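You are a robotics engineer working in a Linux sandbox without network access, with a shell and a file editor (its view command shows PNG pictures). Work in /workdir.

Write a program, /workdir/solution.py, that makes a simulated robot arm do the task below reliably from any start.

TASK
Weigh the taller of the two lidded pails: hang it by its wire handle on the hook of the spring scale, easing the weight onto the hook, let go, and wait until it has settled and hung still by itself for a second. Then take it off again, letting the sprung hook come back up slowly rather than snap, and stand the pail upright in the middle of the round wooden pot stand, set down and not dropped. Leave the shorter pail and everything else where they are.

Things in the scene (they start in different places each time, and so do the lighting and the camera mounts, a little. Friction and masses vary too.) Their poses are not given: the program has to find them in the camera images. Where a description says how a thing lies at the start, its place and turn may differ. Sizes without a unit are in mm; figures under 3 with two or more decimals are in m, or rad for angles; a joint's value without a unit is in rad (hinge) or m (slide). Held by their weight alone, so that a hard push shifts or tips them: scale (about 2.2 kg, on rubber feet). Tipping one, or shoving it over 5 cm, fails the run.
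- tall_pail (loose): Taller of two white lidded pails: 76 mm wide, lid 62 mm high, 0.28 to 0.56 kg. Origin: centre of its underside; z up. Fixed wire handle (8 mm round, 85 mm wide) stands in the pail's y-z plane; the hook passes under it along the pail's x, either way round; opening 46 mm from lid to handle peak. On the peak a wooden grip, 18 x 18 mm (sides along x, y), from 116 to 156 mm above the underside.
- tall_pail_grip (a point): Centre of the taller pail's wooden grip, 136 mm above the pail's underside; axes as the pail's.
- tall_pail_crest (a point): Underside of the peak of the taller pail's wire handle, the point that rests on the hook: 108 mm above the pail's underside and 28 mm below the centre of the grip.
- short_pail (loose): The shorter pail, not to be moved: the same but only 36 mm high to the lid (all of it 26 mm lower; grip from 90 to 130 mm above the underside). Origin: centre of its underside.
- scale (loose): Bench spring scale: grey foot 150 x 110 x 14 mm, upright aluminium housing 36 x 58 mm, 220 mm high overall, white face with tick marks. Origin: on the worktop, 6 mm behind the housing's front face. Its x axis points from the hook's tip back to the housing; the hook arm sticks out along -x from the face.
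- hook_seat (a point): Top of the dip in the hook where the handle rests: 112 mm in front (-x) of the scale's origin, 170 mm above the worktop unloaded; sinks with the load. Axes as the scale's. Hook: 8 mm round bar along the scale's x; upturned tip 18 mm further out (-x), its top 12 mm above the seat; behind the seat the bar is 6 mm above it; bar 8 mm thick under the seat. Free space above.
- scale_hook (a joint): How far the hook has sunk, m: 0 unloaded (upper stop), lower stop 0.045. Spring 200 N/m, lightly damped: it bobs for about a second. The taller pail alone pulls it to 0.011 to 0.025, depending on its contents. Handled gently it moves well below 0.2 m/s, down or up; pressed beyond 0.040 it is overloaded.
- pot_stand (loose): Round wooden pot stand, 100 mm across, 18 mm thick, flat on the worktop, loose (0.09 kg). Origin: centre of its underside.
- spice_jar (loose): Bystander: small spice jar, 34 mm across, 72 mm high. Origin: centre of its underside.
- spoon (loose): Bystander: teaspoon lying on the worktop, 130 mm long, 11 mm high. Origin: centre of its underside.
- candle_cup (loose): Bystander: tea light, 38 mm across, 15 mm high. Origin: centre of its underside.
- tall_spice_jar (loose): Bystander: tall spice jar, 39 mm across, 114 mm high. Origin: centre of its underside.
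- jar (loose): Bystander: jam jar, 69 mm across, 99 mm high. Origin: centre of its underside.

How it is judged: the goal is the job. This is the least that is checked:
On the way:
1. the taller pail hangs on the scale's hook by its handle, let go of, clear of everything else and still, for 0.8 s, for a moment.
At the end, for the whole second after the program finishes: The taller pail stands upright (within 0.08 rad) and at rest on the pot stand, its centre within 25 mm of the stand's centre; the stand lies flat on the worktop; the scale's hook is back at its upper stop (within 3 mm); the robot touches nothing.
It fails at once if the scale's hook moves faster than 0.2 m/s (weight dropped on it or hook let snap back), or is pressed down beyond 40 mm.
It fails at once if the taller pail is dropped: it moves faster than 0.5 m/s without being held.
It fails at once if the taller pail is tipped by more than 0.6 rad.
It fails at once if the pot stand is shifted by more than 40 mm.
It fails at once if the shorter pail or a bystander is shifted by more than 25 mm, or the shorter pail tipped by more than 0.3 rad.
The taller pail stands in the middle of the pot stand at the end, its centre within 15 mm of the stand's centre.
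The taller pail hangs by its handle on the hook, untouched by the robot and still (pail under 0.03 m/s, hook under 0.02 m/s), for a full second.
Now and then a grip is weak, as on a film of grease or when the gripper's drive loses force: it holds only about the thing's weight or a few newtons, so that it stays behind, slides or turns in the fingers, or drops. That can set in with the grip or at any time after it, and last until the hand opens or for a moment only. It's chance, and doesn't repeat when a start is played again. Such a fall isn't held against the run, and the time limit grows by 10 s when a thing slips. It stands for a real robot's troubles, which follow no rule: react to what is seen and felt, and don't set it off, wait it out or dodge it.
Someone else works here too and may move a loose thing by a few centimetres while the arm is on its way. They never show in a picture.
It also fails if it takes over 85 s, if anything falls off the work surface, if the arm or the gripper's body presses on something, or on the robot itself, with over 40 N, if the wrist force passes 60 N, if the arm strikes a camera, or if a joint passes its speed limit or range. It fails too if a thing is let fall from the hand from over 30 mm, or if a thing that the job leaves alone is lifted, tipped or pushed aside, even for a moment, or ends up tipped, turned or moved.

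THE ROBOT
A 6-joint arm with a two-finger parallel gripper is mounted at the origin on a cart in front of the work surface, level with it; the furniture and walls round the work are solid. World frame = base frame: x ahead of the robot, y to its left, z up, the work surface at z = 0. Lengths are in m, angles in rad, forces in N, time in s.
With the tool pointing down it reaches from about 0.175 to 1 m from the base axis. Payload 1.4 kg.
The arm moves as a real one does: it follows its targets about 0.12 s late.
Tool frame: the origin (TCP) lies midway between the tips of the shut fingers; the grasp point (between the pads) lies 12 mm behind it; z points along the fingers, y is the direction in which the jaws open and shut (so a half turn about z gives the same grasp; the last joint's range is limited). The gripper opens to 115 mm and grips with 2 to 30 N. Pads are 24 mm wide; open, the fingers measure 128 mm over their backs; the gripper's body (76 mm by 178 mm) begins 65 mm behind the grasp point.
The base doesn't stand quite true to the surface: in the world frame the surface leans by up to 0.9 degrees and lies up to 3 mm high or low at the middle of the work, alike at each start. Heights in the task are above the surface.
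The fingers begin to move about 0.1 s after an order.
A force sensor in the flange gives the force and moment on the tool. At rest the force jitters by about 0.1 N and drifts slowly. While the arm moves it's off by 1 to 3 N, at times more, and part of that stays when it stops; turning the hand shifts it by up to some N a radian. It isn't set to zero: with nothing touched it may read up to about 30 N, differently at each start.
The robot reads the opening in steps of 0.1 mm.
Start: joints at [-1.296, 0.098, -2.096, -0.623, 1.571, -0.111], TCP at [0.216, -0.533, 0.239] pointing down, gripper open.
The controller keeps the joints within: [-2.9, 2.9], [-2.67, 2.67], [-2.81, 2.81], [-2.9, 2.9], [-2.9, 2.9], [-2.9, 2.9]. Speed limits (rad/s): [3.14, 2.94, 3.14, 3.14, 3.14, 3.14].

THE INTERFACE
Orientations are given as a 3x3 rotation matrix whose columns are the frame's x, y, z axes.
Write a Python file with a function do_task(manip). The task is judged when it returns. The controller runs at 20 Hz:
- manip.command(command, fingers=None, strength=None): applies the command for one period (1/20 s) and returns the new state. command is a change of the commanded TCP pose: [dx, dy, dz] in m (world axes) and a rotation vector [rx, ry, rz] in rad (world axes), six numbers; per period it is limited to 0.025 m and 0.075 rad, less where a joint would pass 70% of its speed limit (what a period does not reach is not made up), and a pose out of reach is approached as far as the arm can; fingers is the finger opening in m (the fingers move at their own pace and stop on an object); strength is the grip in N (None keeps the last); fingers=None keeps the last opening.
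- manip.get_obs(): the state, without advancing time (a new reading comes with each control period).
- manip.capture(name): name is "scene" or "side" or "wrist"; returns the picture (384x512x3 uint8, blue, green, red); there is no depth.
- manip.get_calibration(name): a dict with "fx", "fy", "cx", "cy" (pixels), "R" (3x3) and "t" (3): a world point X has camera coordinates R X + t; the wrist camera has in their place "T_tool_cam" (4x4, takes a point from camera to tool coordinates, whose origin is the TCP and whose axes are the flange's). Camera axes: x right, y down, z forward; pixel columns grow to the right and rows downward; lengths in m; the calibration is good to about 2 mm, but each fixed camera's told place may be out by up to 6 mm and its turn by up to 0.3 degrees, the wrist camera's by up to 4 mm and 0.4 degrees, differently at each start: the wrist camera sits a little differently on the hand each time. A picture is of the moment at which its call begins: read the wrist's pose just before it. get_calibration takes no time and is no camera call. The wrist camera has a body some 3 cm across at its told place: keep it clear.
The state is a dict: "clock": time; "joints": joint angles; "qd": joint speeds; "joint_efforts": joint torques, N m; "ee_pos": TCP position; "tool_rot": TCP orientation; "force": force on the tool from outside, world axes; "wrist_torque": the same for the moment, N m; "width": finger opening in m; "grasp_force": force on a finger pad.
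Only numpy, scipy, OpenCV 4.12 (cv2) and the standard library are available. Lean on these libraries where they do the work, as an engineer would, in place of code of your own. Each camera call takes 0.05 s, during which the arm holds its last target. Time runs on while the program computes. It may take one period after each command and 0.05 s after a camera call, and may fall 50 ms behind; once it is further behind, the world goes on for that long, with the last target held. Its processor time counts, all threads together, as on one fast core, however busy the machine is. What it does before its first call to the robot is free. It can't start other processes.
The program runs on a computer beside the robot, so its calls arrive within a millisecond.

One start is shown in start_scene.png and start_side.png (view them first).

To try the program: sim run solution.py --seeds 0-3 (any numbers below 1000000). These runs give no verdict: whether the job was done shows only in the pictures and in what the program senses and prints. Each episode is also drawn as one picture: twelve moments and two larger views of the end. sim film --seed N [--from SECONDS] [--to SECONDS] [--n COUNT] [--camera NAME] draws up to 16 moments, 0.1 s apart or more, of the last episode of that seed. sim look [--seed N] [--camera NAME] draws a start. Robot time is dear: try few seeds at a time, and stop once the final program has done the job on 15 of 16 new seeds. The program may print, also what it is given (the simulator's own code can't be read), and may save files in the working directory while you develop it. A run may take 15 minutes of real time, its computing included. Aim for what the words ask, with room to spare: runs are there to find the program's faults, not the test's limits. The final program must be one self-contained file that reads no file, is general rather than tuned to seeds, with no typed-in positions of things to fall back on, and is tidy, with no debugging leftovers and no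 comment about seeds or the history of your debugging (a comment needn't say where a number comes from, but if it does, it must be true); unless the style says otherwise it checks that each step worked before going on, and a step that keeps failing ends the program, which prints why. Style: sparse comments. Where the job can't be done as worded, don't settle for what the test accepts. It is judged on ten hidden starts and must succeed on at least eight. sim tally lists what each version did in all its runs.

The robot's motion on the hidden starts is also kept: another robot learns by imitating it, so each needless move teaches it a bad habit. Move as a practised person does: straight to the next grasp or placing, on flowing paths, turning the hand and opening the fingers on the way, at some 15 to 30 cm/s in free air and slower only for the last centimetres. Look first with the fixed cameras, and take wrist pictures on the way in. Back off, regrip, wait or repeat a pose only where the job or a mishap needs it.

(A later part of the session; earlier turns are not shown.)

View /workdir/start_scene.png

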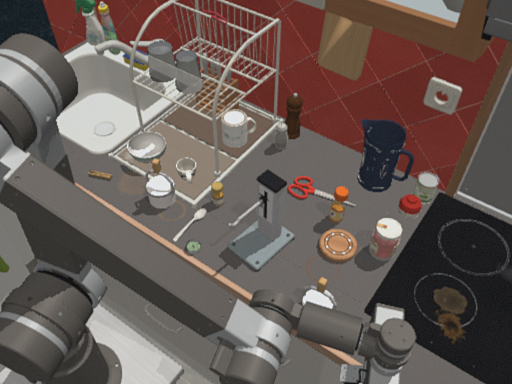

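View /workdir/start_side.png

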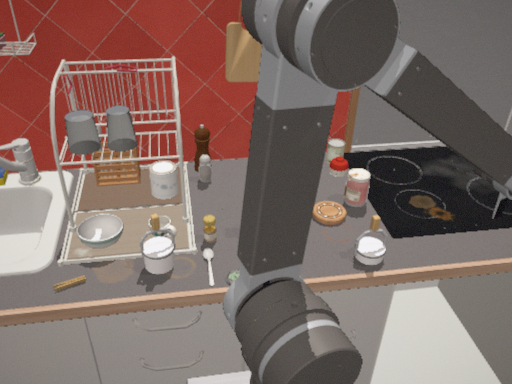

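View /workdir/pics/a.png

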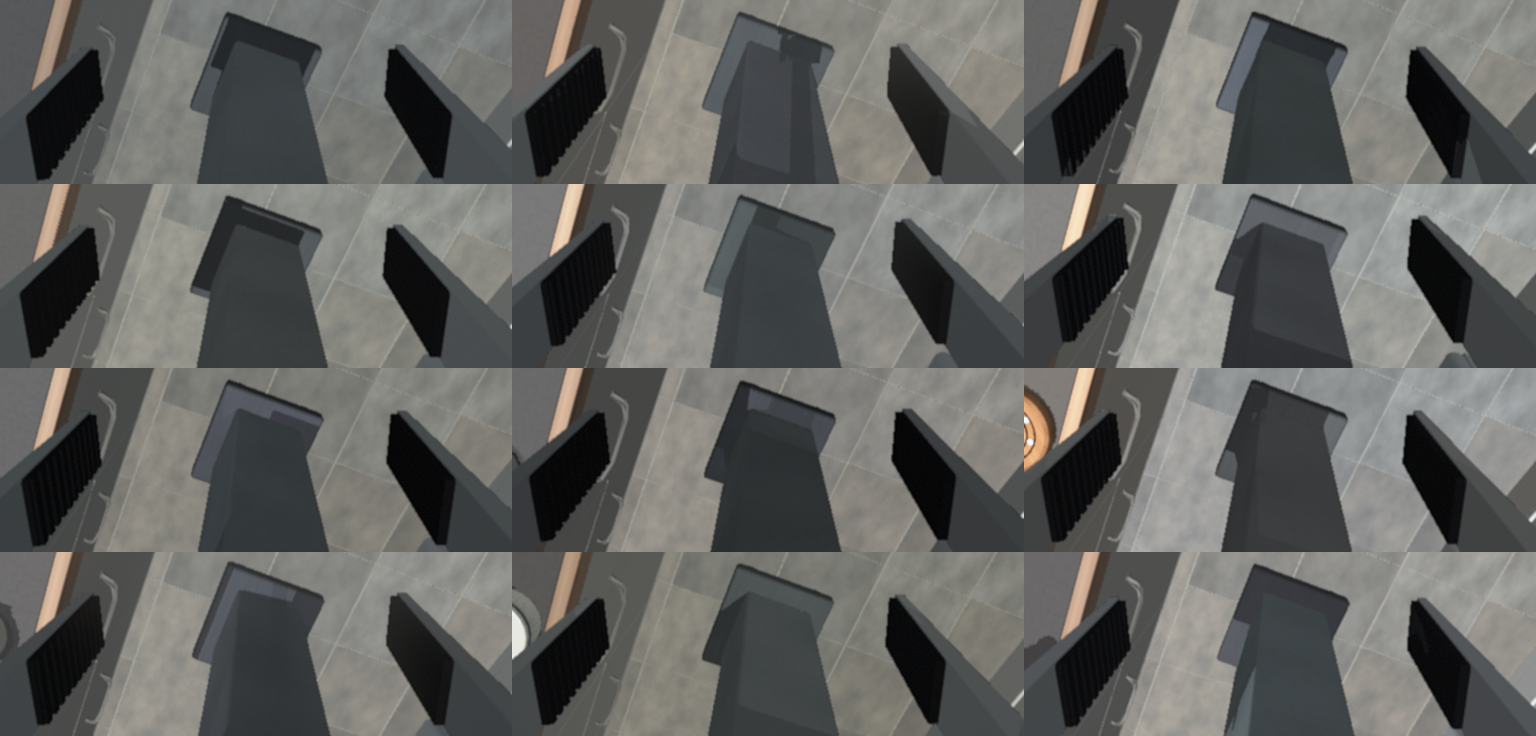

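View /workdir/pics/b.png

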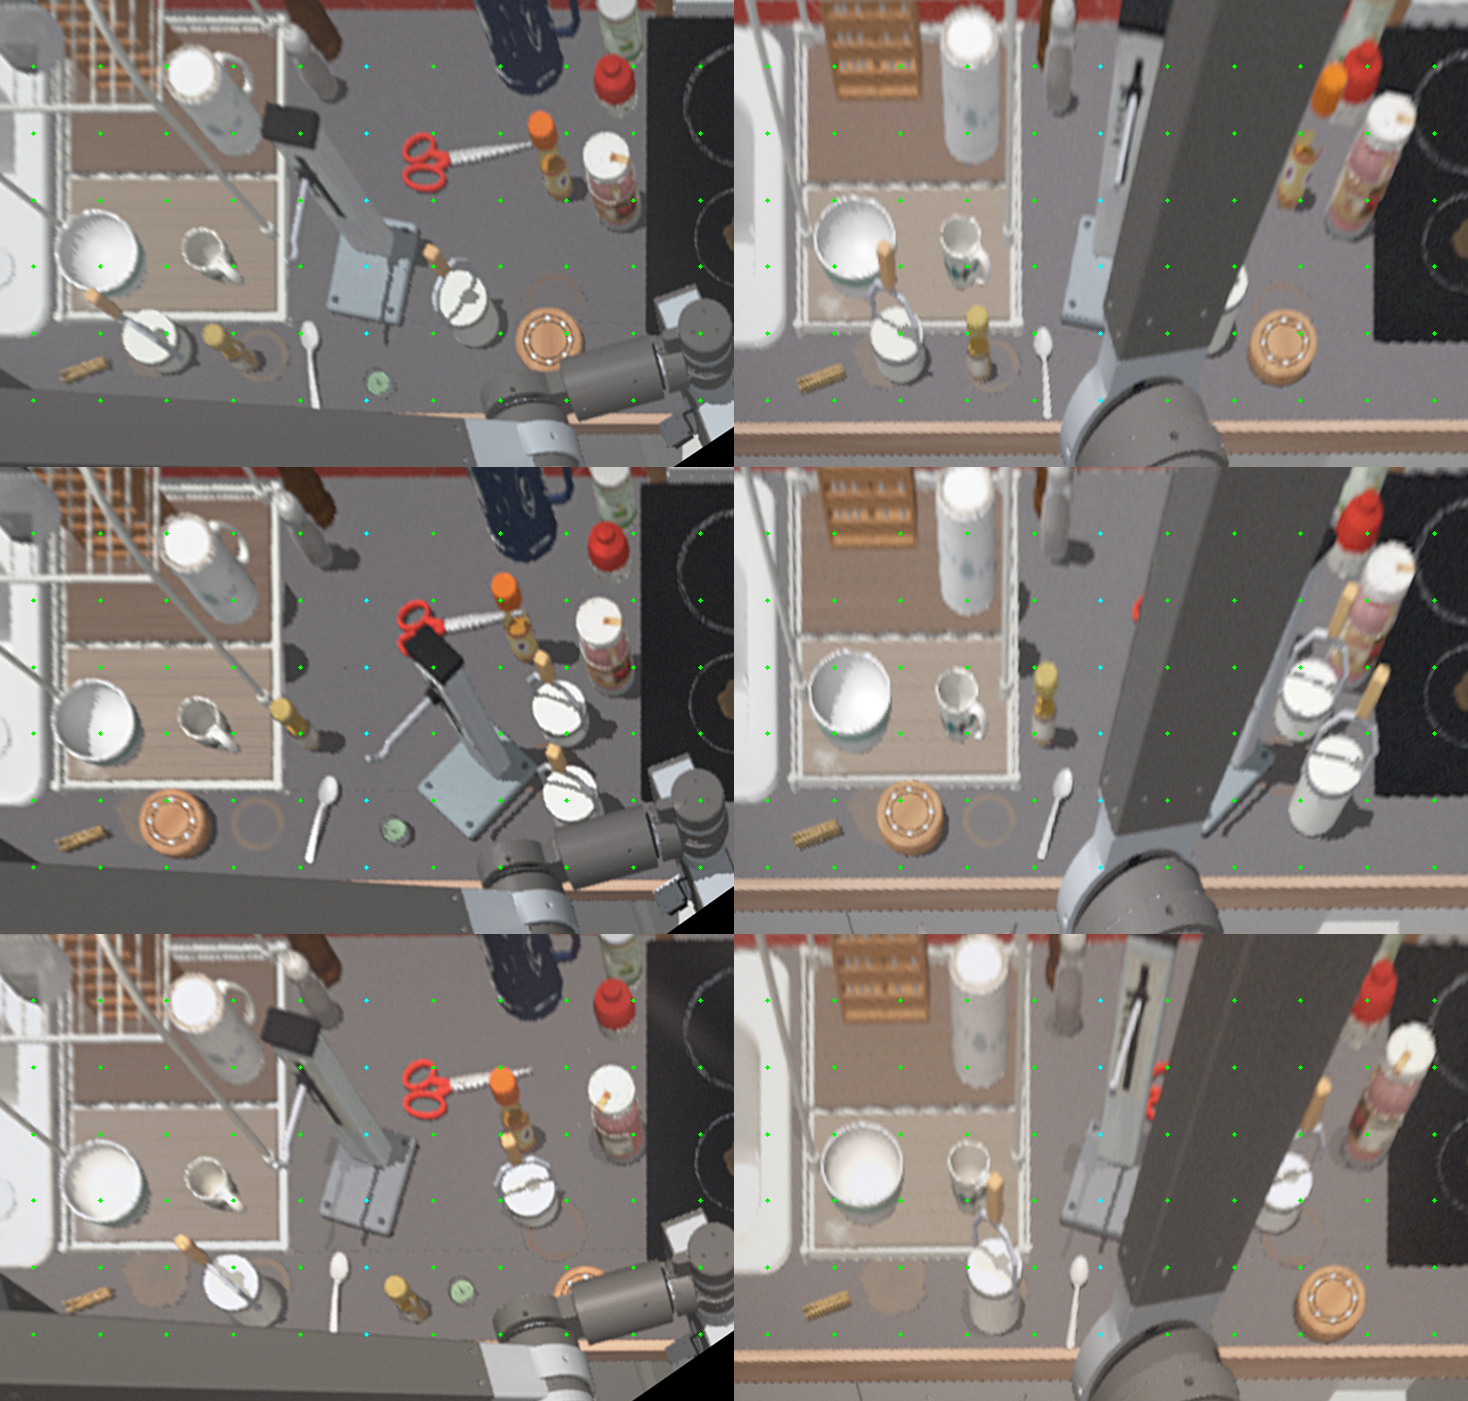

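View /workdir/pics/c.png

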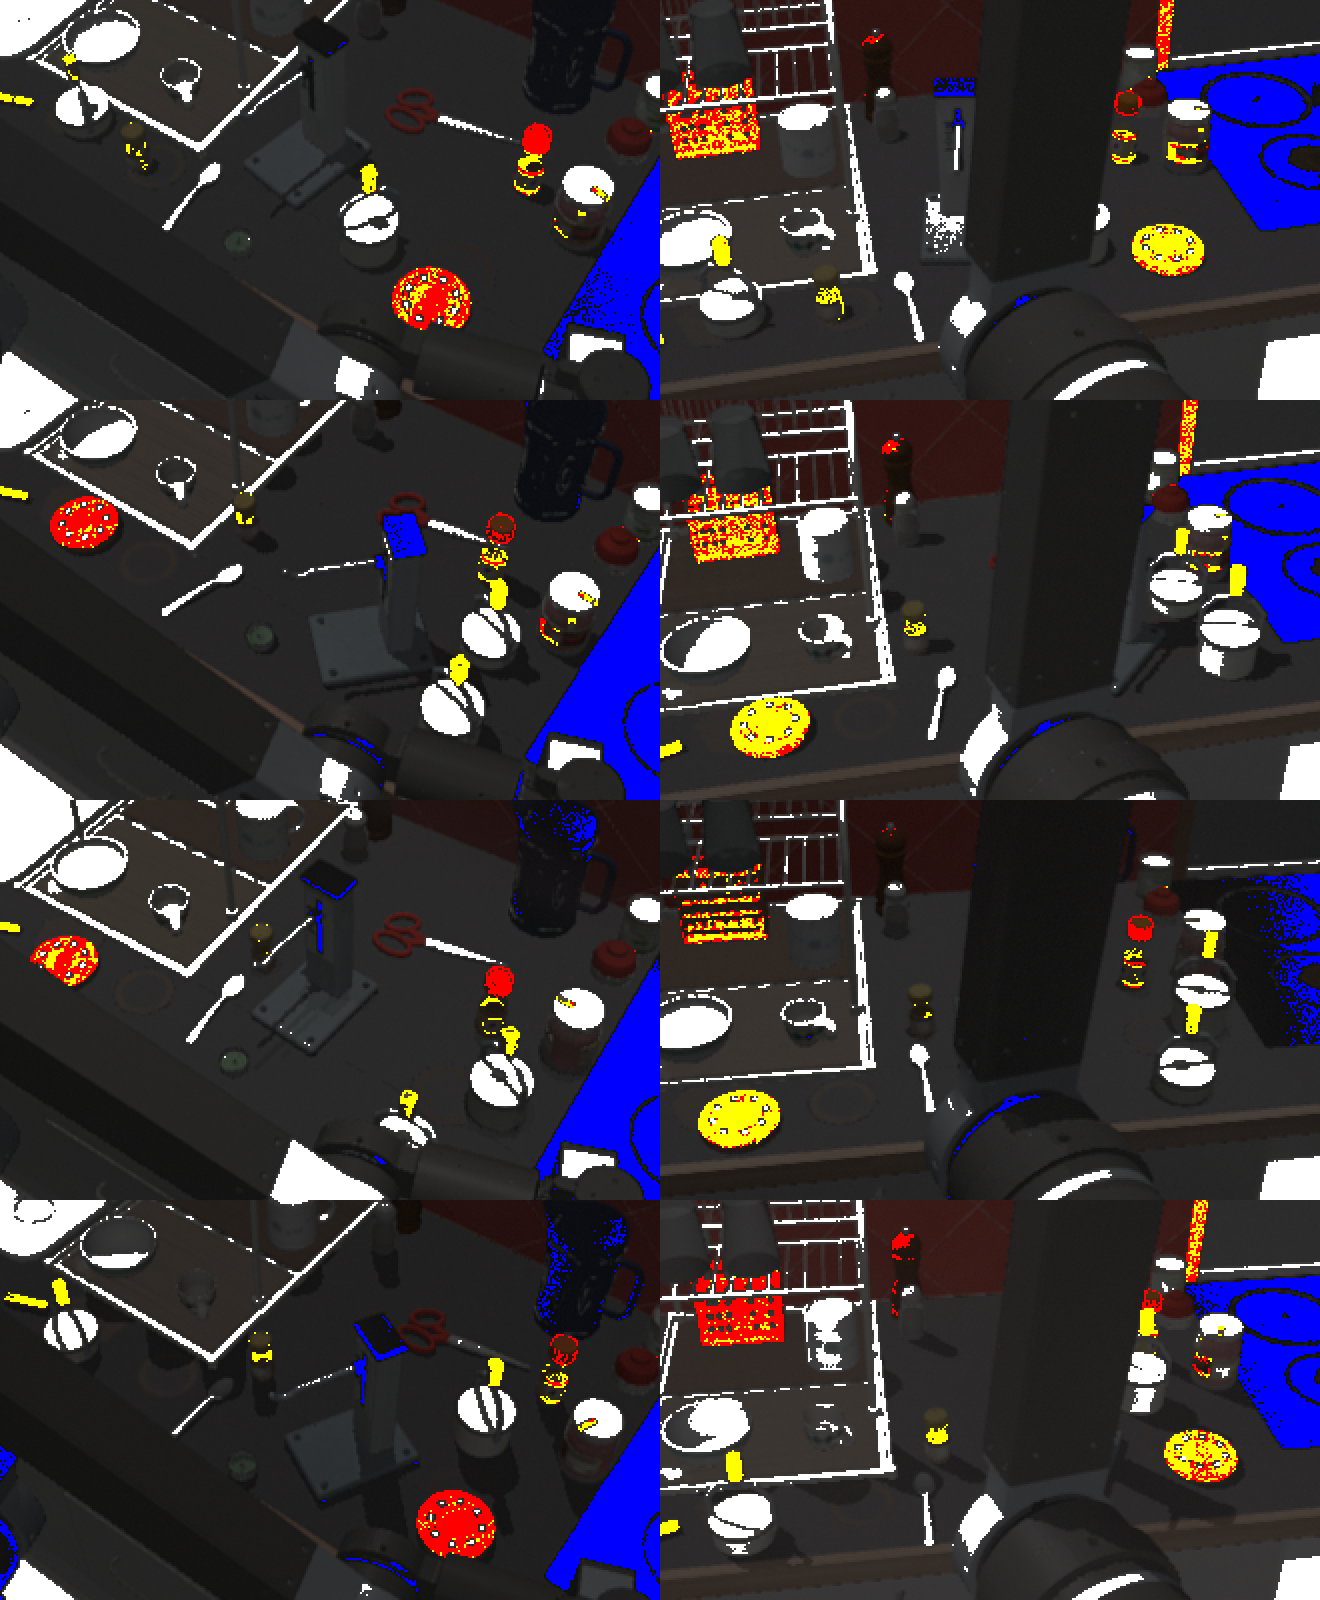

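```bash
cd /workdir; cat > ex.py <<'E'
import numpy as np, cv2, pickle
from scipy.spatial.transform import Rotation as Ro
def down(y,p=0): return Ro.from_euler('ZYX',[y,p,np.pi]).as_matrix()
def do_task(m):
    o=m.get_obs(); P=o['ee_pos'].copy(); R=o['tool_rot'].copy(); log=[]; shots=[]
    def go(p,r,f=None):
        nonlocal P,R
        d=np.array(p)-P; w=Ro.from_matrix(r@R.T).as_rotvec()
        n=int(max(np.linalg.norm(d)/.008,np.linalg.norm(w)/.035,10))
        s=np.diff(.5-.5*np.cos(np.linspace(0,np.pi,n+1)))
        for k in s: log.append(m.command(np.r_[d*k,w*k],fingers=f))
        for k in range(10): log.append(m.command(np.zeros(6)))
        P=np.array(p,float);R=r
        shots.append(dict(obs=m.get_obs(),**{n:m.capture(n) for n in('wrist','scene','side')}))
        print(np.round(shots[-1]['obs']['ee_pos']-P,4),shots[-1]['obs']['force'].round(2),shots[-1]['obs']['joints'].round(2))
    go([.42,-.25,.28],down(-.3),.06)
    go([.48,-.17,.21],down(.4))
    go([.44,-.17,.18],down(0,-.6))
    go([.44,-.05,.28],down(-.2))
    go([.57,0,.34],down(-.2),.115)
    go([.52,0,.23],down(-.2))
    go([.44,0,.22],down(-.2,-.7))
    go([.50,-.08,.28],down(1.2,-.7))
    go([.52,-.06,.23],down(1.37,-1.0))
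    go([.45,.28,.3],down(0.3),.018)
    pickle.dump((shots,log,{n:m.get_calibration(n) for n in('wrist','scene','side')}),open('/workdir/d/ex.pkl','wb'))
E
sim run ex.py --seeds 0; python3 -c "
import pickle,cv2,numpy as np
S,L,C=pickle.load(open('d/ex.pkl','rb'))
T=[s['wrist'] for s in S]+[S[3]['scene'],S[3]['side']]
cv2.imwrite('pics/a.png',np.vstack([np.hstack(T[i:i+3]) for i in (0,3,6,9)]))
import matplotlib
"
```

View /workdir/pics/a.png

```text
seed 0: ran (20.15 s)
  peaks (forces smoothed over 0.04 s; joint_speed as a share of its limit): {'wrist_N': 1.08, 'joint_speed': 0.69}
  printed:
    [-0.0001 -0.0003  0.0005] [ -0.68   7.46 -15.01] [-0.67 -0.17 -2.24 -0.5   1.57 -0.37]
    [ 0.0002 -0.      0.0007] [ -2.8    4.02 -14.31] [-0.47 -0.   -2.28 -0.71  1.57 -0.87]
    [ 0.0002 -0.0005  0.0018] [ -0.39   6.01 -17.51] [-0.67  0.2  -2.66 -1.79  1.93 -0.57]
    [-0.0005 -0.0004 -0.0009] [ -0.32   6.54 -14.7 ] [-0.26 -0.3  -2.34 -0.47  1.57 -0.06]
    [-0.0004 -0.0008 -0.0002] [ -1.25   6.68 -14.81] [-0.11 -0.04 -1.98 -0.37  1.57  0.09]
    [ 0.0007 -0.0007  0.0008] [ -0.93   7.12 -14.76] [-0.12 -0.01 -2.24 -0.66  1.57  0.07]
    [ 0.0004 -0.0009  0.0015] [  1.05   6.48 -18.37] [-0.12  0.16 -2.75 -2.05  1.52  0.06]
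    [-0.0002 -0.0005 -0.0003] [ -1.02   0.44 -17.5 ] [-0.56 -0.11 -2.25 -0.41  2.26 -1.82]
    [ 0.0002 -0.001   0.0015] [  0.15   1.73 -18.74] [-0.57  0.1  -2.15 -0.17  2.47 -2.2 ]
    [-0.0001 -0.0008 -0.0001] [ -2.27   3.75 -14.73] [ 0.43 -0.09 -2.13 -0.47  1.57  0.13]
seed 0 drawn, picture: /workdir/pics/film_13_0.png
1 run
Traceback (most recent call last):
  File "<string>", line 6, in <module>
    import matplotlib
ModuleNotFoundError: No module named 'matplotlib'
```

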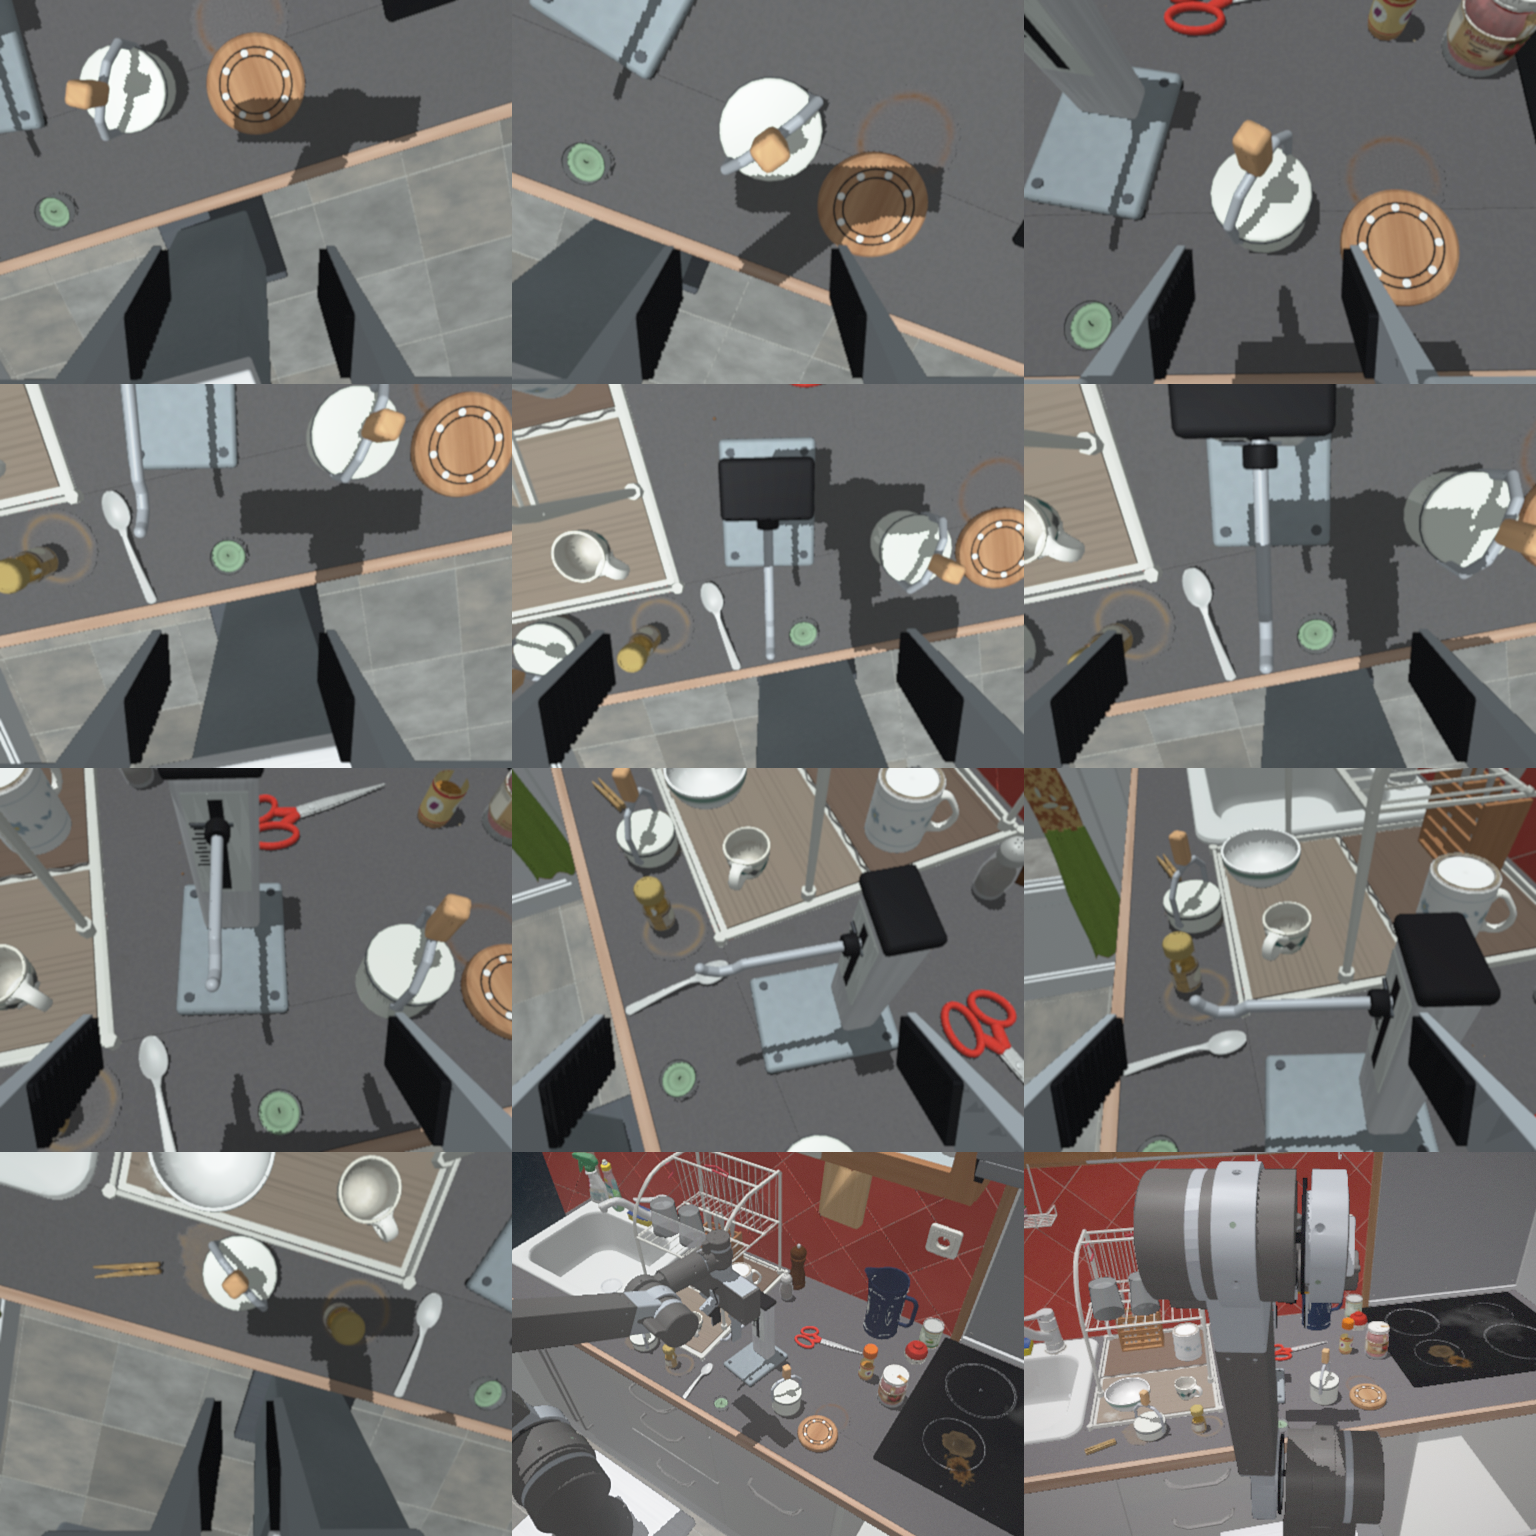

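```bash
cd /workdir; python3 -c "
import pickle,cv2,numpy as np
S,L,C=pickle.load(open('d/ex.pkl','rb'))
def z(i,x,y,r): return cv2.resize(cv2.getRectSubPix(S[i]['wrist'],(2*r,2*r),(x,y)),(500,500),interpolation=cv2.INTER_CUBIC)
T=[z(2,240,185,80),z(1,258,130,70),z(6,390,190,80),z(5,440,150,80),z(8,210,235,50),z(8,390,220,90),z(1,360,205,70),z(6,400,310,75),z(9,240,310,75)]
cv2.imwrite('pics/a.png',np.vstack([np.hstack(T[i:i+3]) for i in (0,3,6)]))
np.set_printoptions(suppress=True,linewidth=200)
for o in L[:90:2]: print(round(o['clock'],2),o['ee_pos'].round(4),o['force'].round(2),o['joint_efforts'].round(2),o['width'])
"
```

View /workdir/pics/a.png

```text
0.05 [ 0.2163 -0.5326  0.238 ] [  4.66   8.54 -14.28] [  0.35 -18.53  14.96  -2.19  -0.17   0.02] 0.11509199999999999
0.15 [ 0.2165 -0.5325  0.2381] [  4.42   8.65 -14.36] [  4.03 -26.23  11.75  -2.19  -0.07  -0.13] 0.111617
0.25 [ 0.2185 -0.5304  0.2388] [  4.12   8.04 -14.79] [  4.79 -28.85  10.25  -1.91  -0.04  -0.24] 0.097856
0.35 [ 0.2227 -0.5243  0.2396] [  3.87   9.47 -13.68] [  4.61 -27.31  11.34  -1.93   0.05  -0.13] 0.082288
0.45 [ 0.229  -0.5152  0.2409] [  4.06   8.18 -13.98] [  4.54 -25.37  11.86  -1.85   0.04  -0.12] 0.066442
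0.55 [ 0.2372 -0.5038  0.2428] [  3.41   8.64 -15.82] [  4.58 -23.87  11.97  -1.86   0.03  -0.14] 0.060743
0.65 [ 0.2471 -0.4902  0.245 ] [  3.07   9.72 -14.03] [  4.54 -22.51  12.22  -1.78  -0.01  -0.19] 0.060048
0.75 [ 0.2585 -0.4744  0.2474] [  1.43   7.58 -13.69] [  4.53 -20.94  12.64  -1.85  -0.01  -0.19] 0.060048
0.85 [ 0.2711 -0.4569  0.25  ] [  3.39   7.02 -14.23] [  4.41 -19.06  13.12  -1.87   0.07  -0.1 ] 0.060048
0.95 [ 0.2846 -0.438   0.2529] [  1.75   7.24 -15.28] [  4.22 -16.83  13.49  -2.01   0.08  -0.09] 0.060048
1.05 [ 0.2989 -0.4181  0.2559] [  2.1    8.58 -14.48] [  3.98 -14.68  13.79  -2.01   0.07  -0.08] 0.060048
1.15 [ 0.3135 -0.3977  0.259 ] [  2.56   8.31 -14.69] [  3.65 -12.74  14.14  -1.86   0.26  -0.15] 0.060048
1.25 [ 0.3283 -0.3771  0.2621] [  0.96   8.12 -14.2 ] [  3.12 -11.19  14.42  -1.87   0.11  -0.13] 0.060048
1.35 [ 0.3429 -0.3568  0.2652] [  0.45   8.97 -16.3 ] [  2.62 -10.13  14.46  -1.86   0.05  -0.15] 0.060048
1.45 [ 0.357  -0.3372  0.2682] [  0.73   6.69 -14.75] [ 1.99 -9.42 14.52 -1.95  0.01 -0.21] 0.060048
1.55 [ 0.3702 -0.3187  0.2709] [  0.27   8.83 -14.47] [ 1.43 -9.24 14.24 -1.94  0.06 -0.14] 0.060048
1.65 [ 0.3823 -0.3016  0.2732] [  1.06   9.04 -13.88] [ 0.83 -9.41 16.08 -1.9   0.19 -0.17] 0.060048
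1.75 [ 0.3927 -0.2862  0.2747] [  0.21   8.83 -15.53] [  0.29 -10.    17.03  -1.93   0.04  -0.07] 0.060048
1.85 [ 0.4019 -0.2734  0.2766] [  0.58   7.45 -15.07] [ -0.3  -10.44  16.33  -1.85   0.1   -0.11] 0.060048
1.95 [ 0.4094 -0.2634  0.2783] [  1.04   7.99 -15.17] [-0.79 -9.47 16.17 -1.93 -0.03 -0.17] 0.060048
2.05 [ 0.415  -0.2563  0.2799] [  0.57   7.57 -14.8 ] [-0.8  -6.41 15.48 -1.96  0.09 -0.22] 0.060048
2.15 [ 0.4185 -0.252   0.2809] [ -0.91   8.12 -15.5 ] [-1.13 -4.57 15.38 -1.86  0.08 -0.11] 0.060048
2.25 [ 0.4197 -0.2504  0.281 ] [ -1.08   7.66 -14.68] [ 0.27 -5.43 15.76 -1.92  0.06 -0.13] 0.060048
2.35 [ 0.4198 -0.2502  0.2806] [ -1.05   7.27 -14.7 ] [ 0.94 -6.22 16.01 -1.87  0.17 -0.09] 0.060048
2.45 [ 0.4198 -0.2502  0.2804] [ -1.23   7.66 -14.98] [ 0.81 -6.19 16.25 -1.91  0.17 -0.  ] 0.060048
2.55 [ 0.4198 -0.2503  0.2804] [ -1.1    7.34 -15.08] [ 1.24 -5.92 16.1  -1.9   0.12 -0.12] 0.060048
2.65 [ 0.4199 -0.2503  0.2805] [ -0.68   7.46 -15.01] [ 1.57 -5.8  16.04 -1.92  0.02 -0.12] 0.060048
2.9 [ 0.42   -0.2501  0.2804] [ -0.57   6.95 -14.66] [ 4.03 -3.01 14.92 -2.36 -0.01 -0.17] 0.060048
3.0 [ 0.4221 -0.2483  0.2796] [ -1.34   5.73 -14.15] [ 6.43  2.41 11.13 -2.69  0.2  -0.21] 0.060048
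3.1 [ 0.4269 -0.2427  0.2751] [ -0.38   7.67 -13.64] [ 6.16  2.92 11.74 -2.71  0.14 -0.18] 0.060048
3.2 [ 0.4337 -0.2333  0.2666] [ -2.14   5.63 -14.37] [ 5.22  1.62 12.91 -2.7   0.18 -0.18] 0.060048
3.3 [ 0.4424 -0.2214  0.256 ] [ -1.78   5.34 -15.1 ] [ 3.83 -0.72 13.37 -2.58  0.01 -0.19] 0.060048
3.4 [ 0.452  -0.2083  0.2443] [ -3.2    4.83 -13.55] [ 2.32 -4.67 13.66 -2.6   0.12 -0.16] 0.060048
3.5 [ 0.4614 -0.1954  0.2327] [ -1.49   5.8  -15.49] [ 0.74 -9.61 13.56 -2.53  0.14 -0.18] 0.060048
3.6 [ 0.4696 -0.1841  0.2225] [ -3.34   4.39 -16.21] [ -0.38 -15.17  13.23  -2.47   0.09  -0.13] 0.060048
3.7 [ 0.4757 -0.1756  0.2147] [ -2.47   3.82 -14.43] [ -1.48 -19.87  12.71  -2.45  -0.01  -0.16] 0.060048
3.8 [ 0.4791 -0.1709  0.2103] [ -2.29   3.47 -14.26] [ -1.98 -23.19  12.28  -2.41   0.03  -0.16] 0.060048
3.9 [ 0.48   -0.1699  0.2098] [ -2.67   3.15 -14.55] [  0.84 -18.42  12.11  -2.48   0.05  -0.09] 0.060048
4.0 [ 0.4802 -0.17    0.2103] [ -3.47   3.96 -14.42] [ -0.32 -17.27  12.04  -2.62   0.09  -0.14] 0.060048
4.1 [ 0.4802 -0.17    0.2107] [ -3.06   3.76 -14.39] [ -0.84 -16.3   11.96  -2.57   0.19  -0.16] 0.060048
4.2 [ 0.4802 -0.17    0.2107] [ -2.95   4.03 -14.25] [ -1.19 -16.74  11.96  -2.65   0.04  -0.15] 0.060048
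4.45 [ 0.4801 -0.17    0.2107] [ -2.74   4.09 -14.59] [ -2.35 -17.57  11.22  -2.73   0.05  -0.03] 0.060048
4.55 [ 0.4805 -0.1701  0.2109] [ -2.13   4.35 -14.47] [ -5.   -21.42   5.22  -3.32   0.13   0.05] 0.060048
4.65 [ 0.4797 -0.1704  0.2103] [ -1.92   3.81 -14.95] [ -5.5  -20.63   3.04  -3.35   0.22   0.16] 0.060048
4.75 [ 0.4763 -0.1704  0.2078] [ -2.2    2.92 -14.36] [ -5.3  -14.07   4.57  -3.39   0.2    0.09] 0.060048
```

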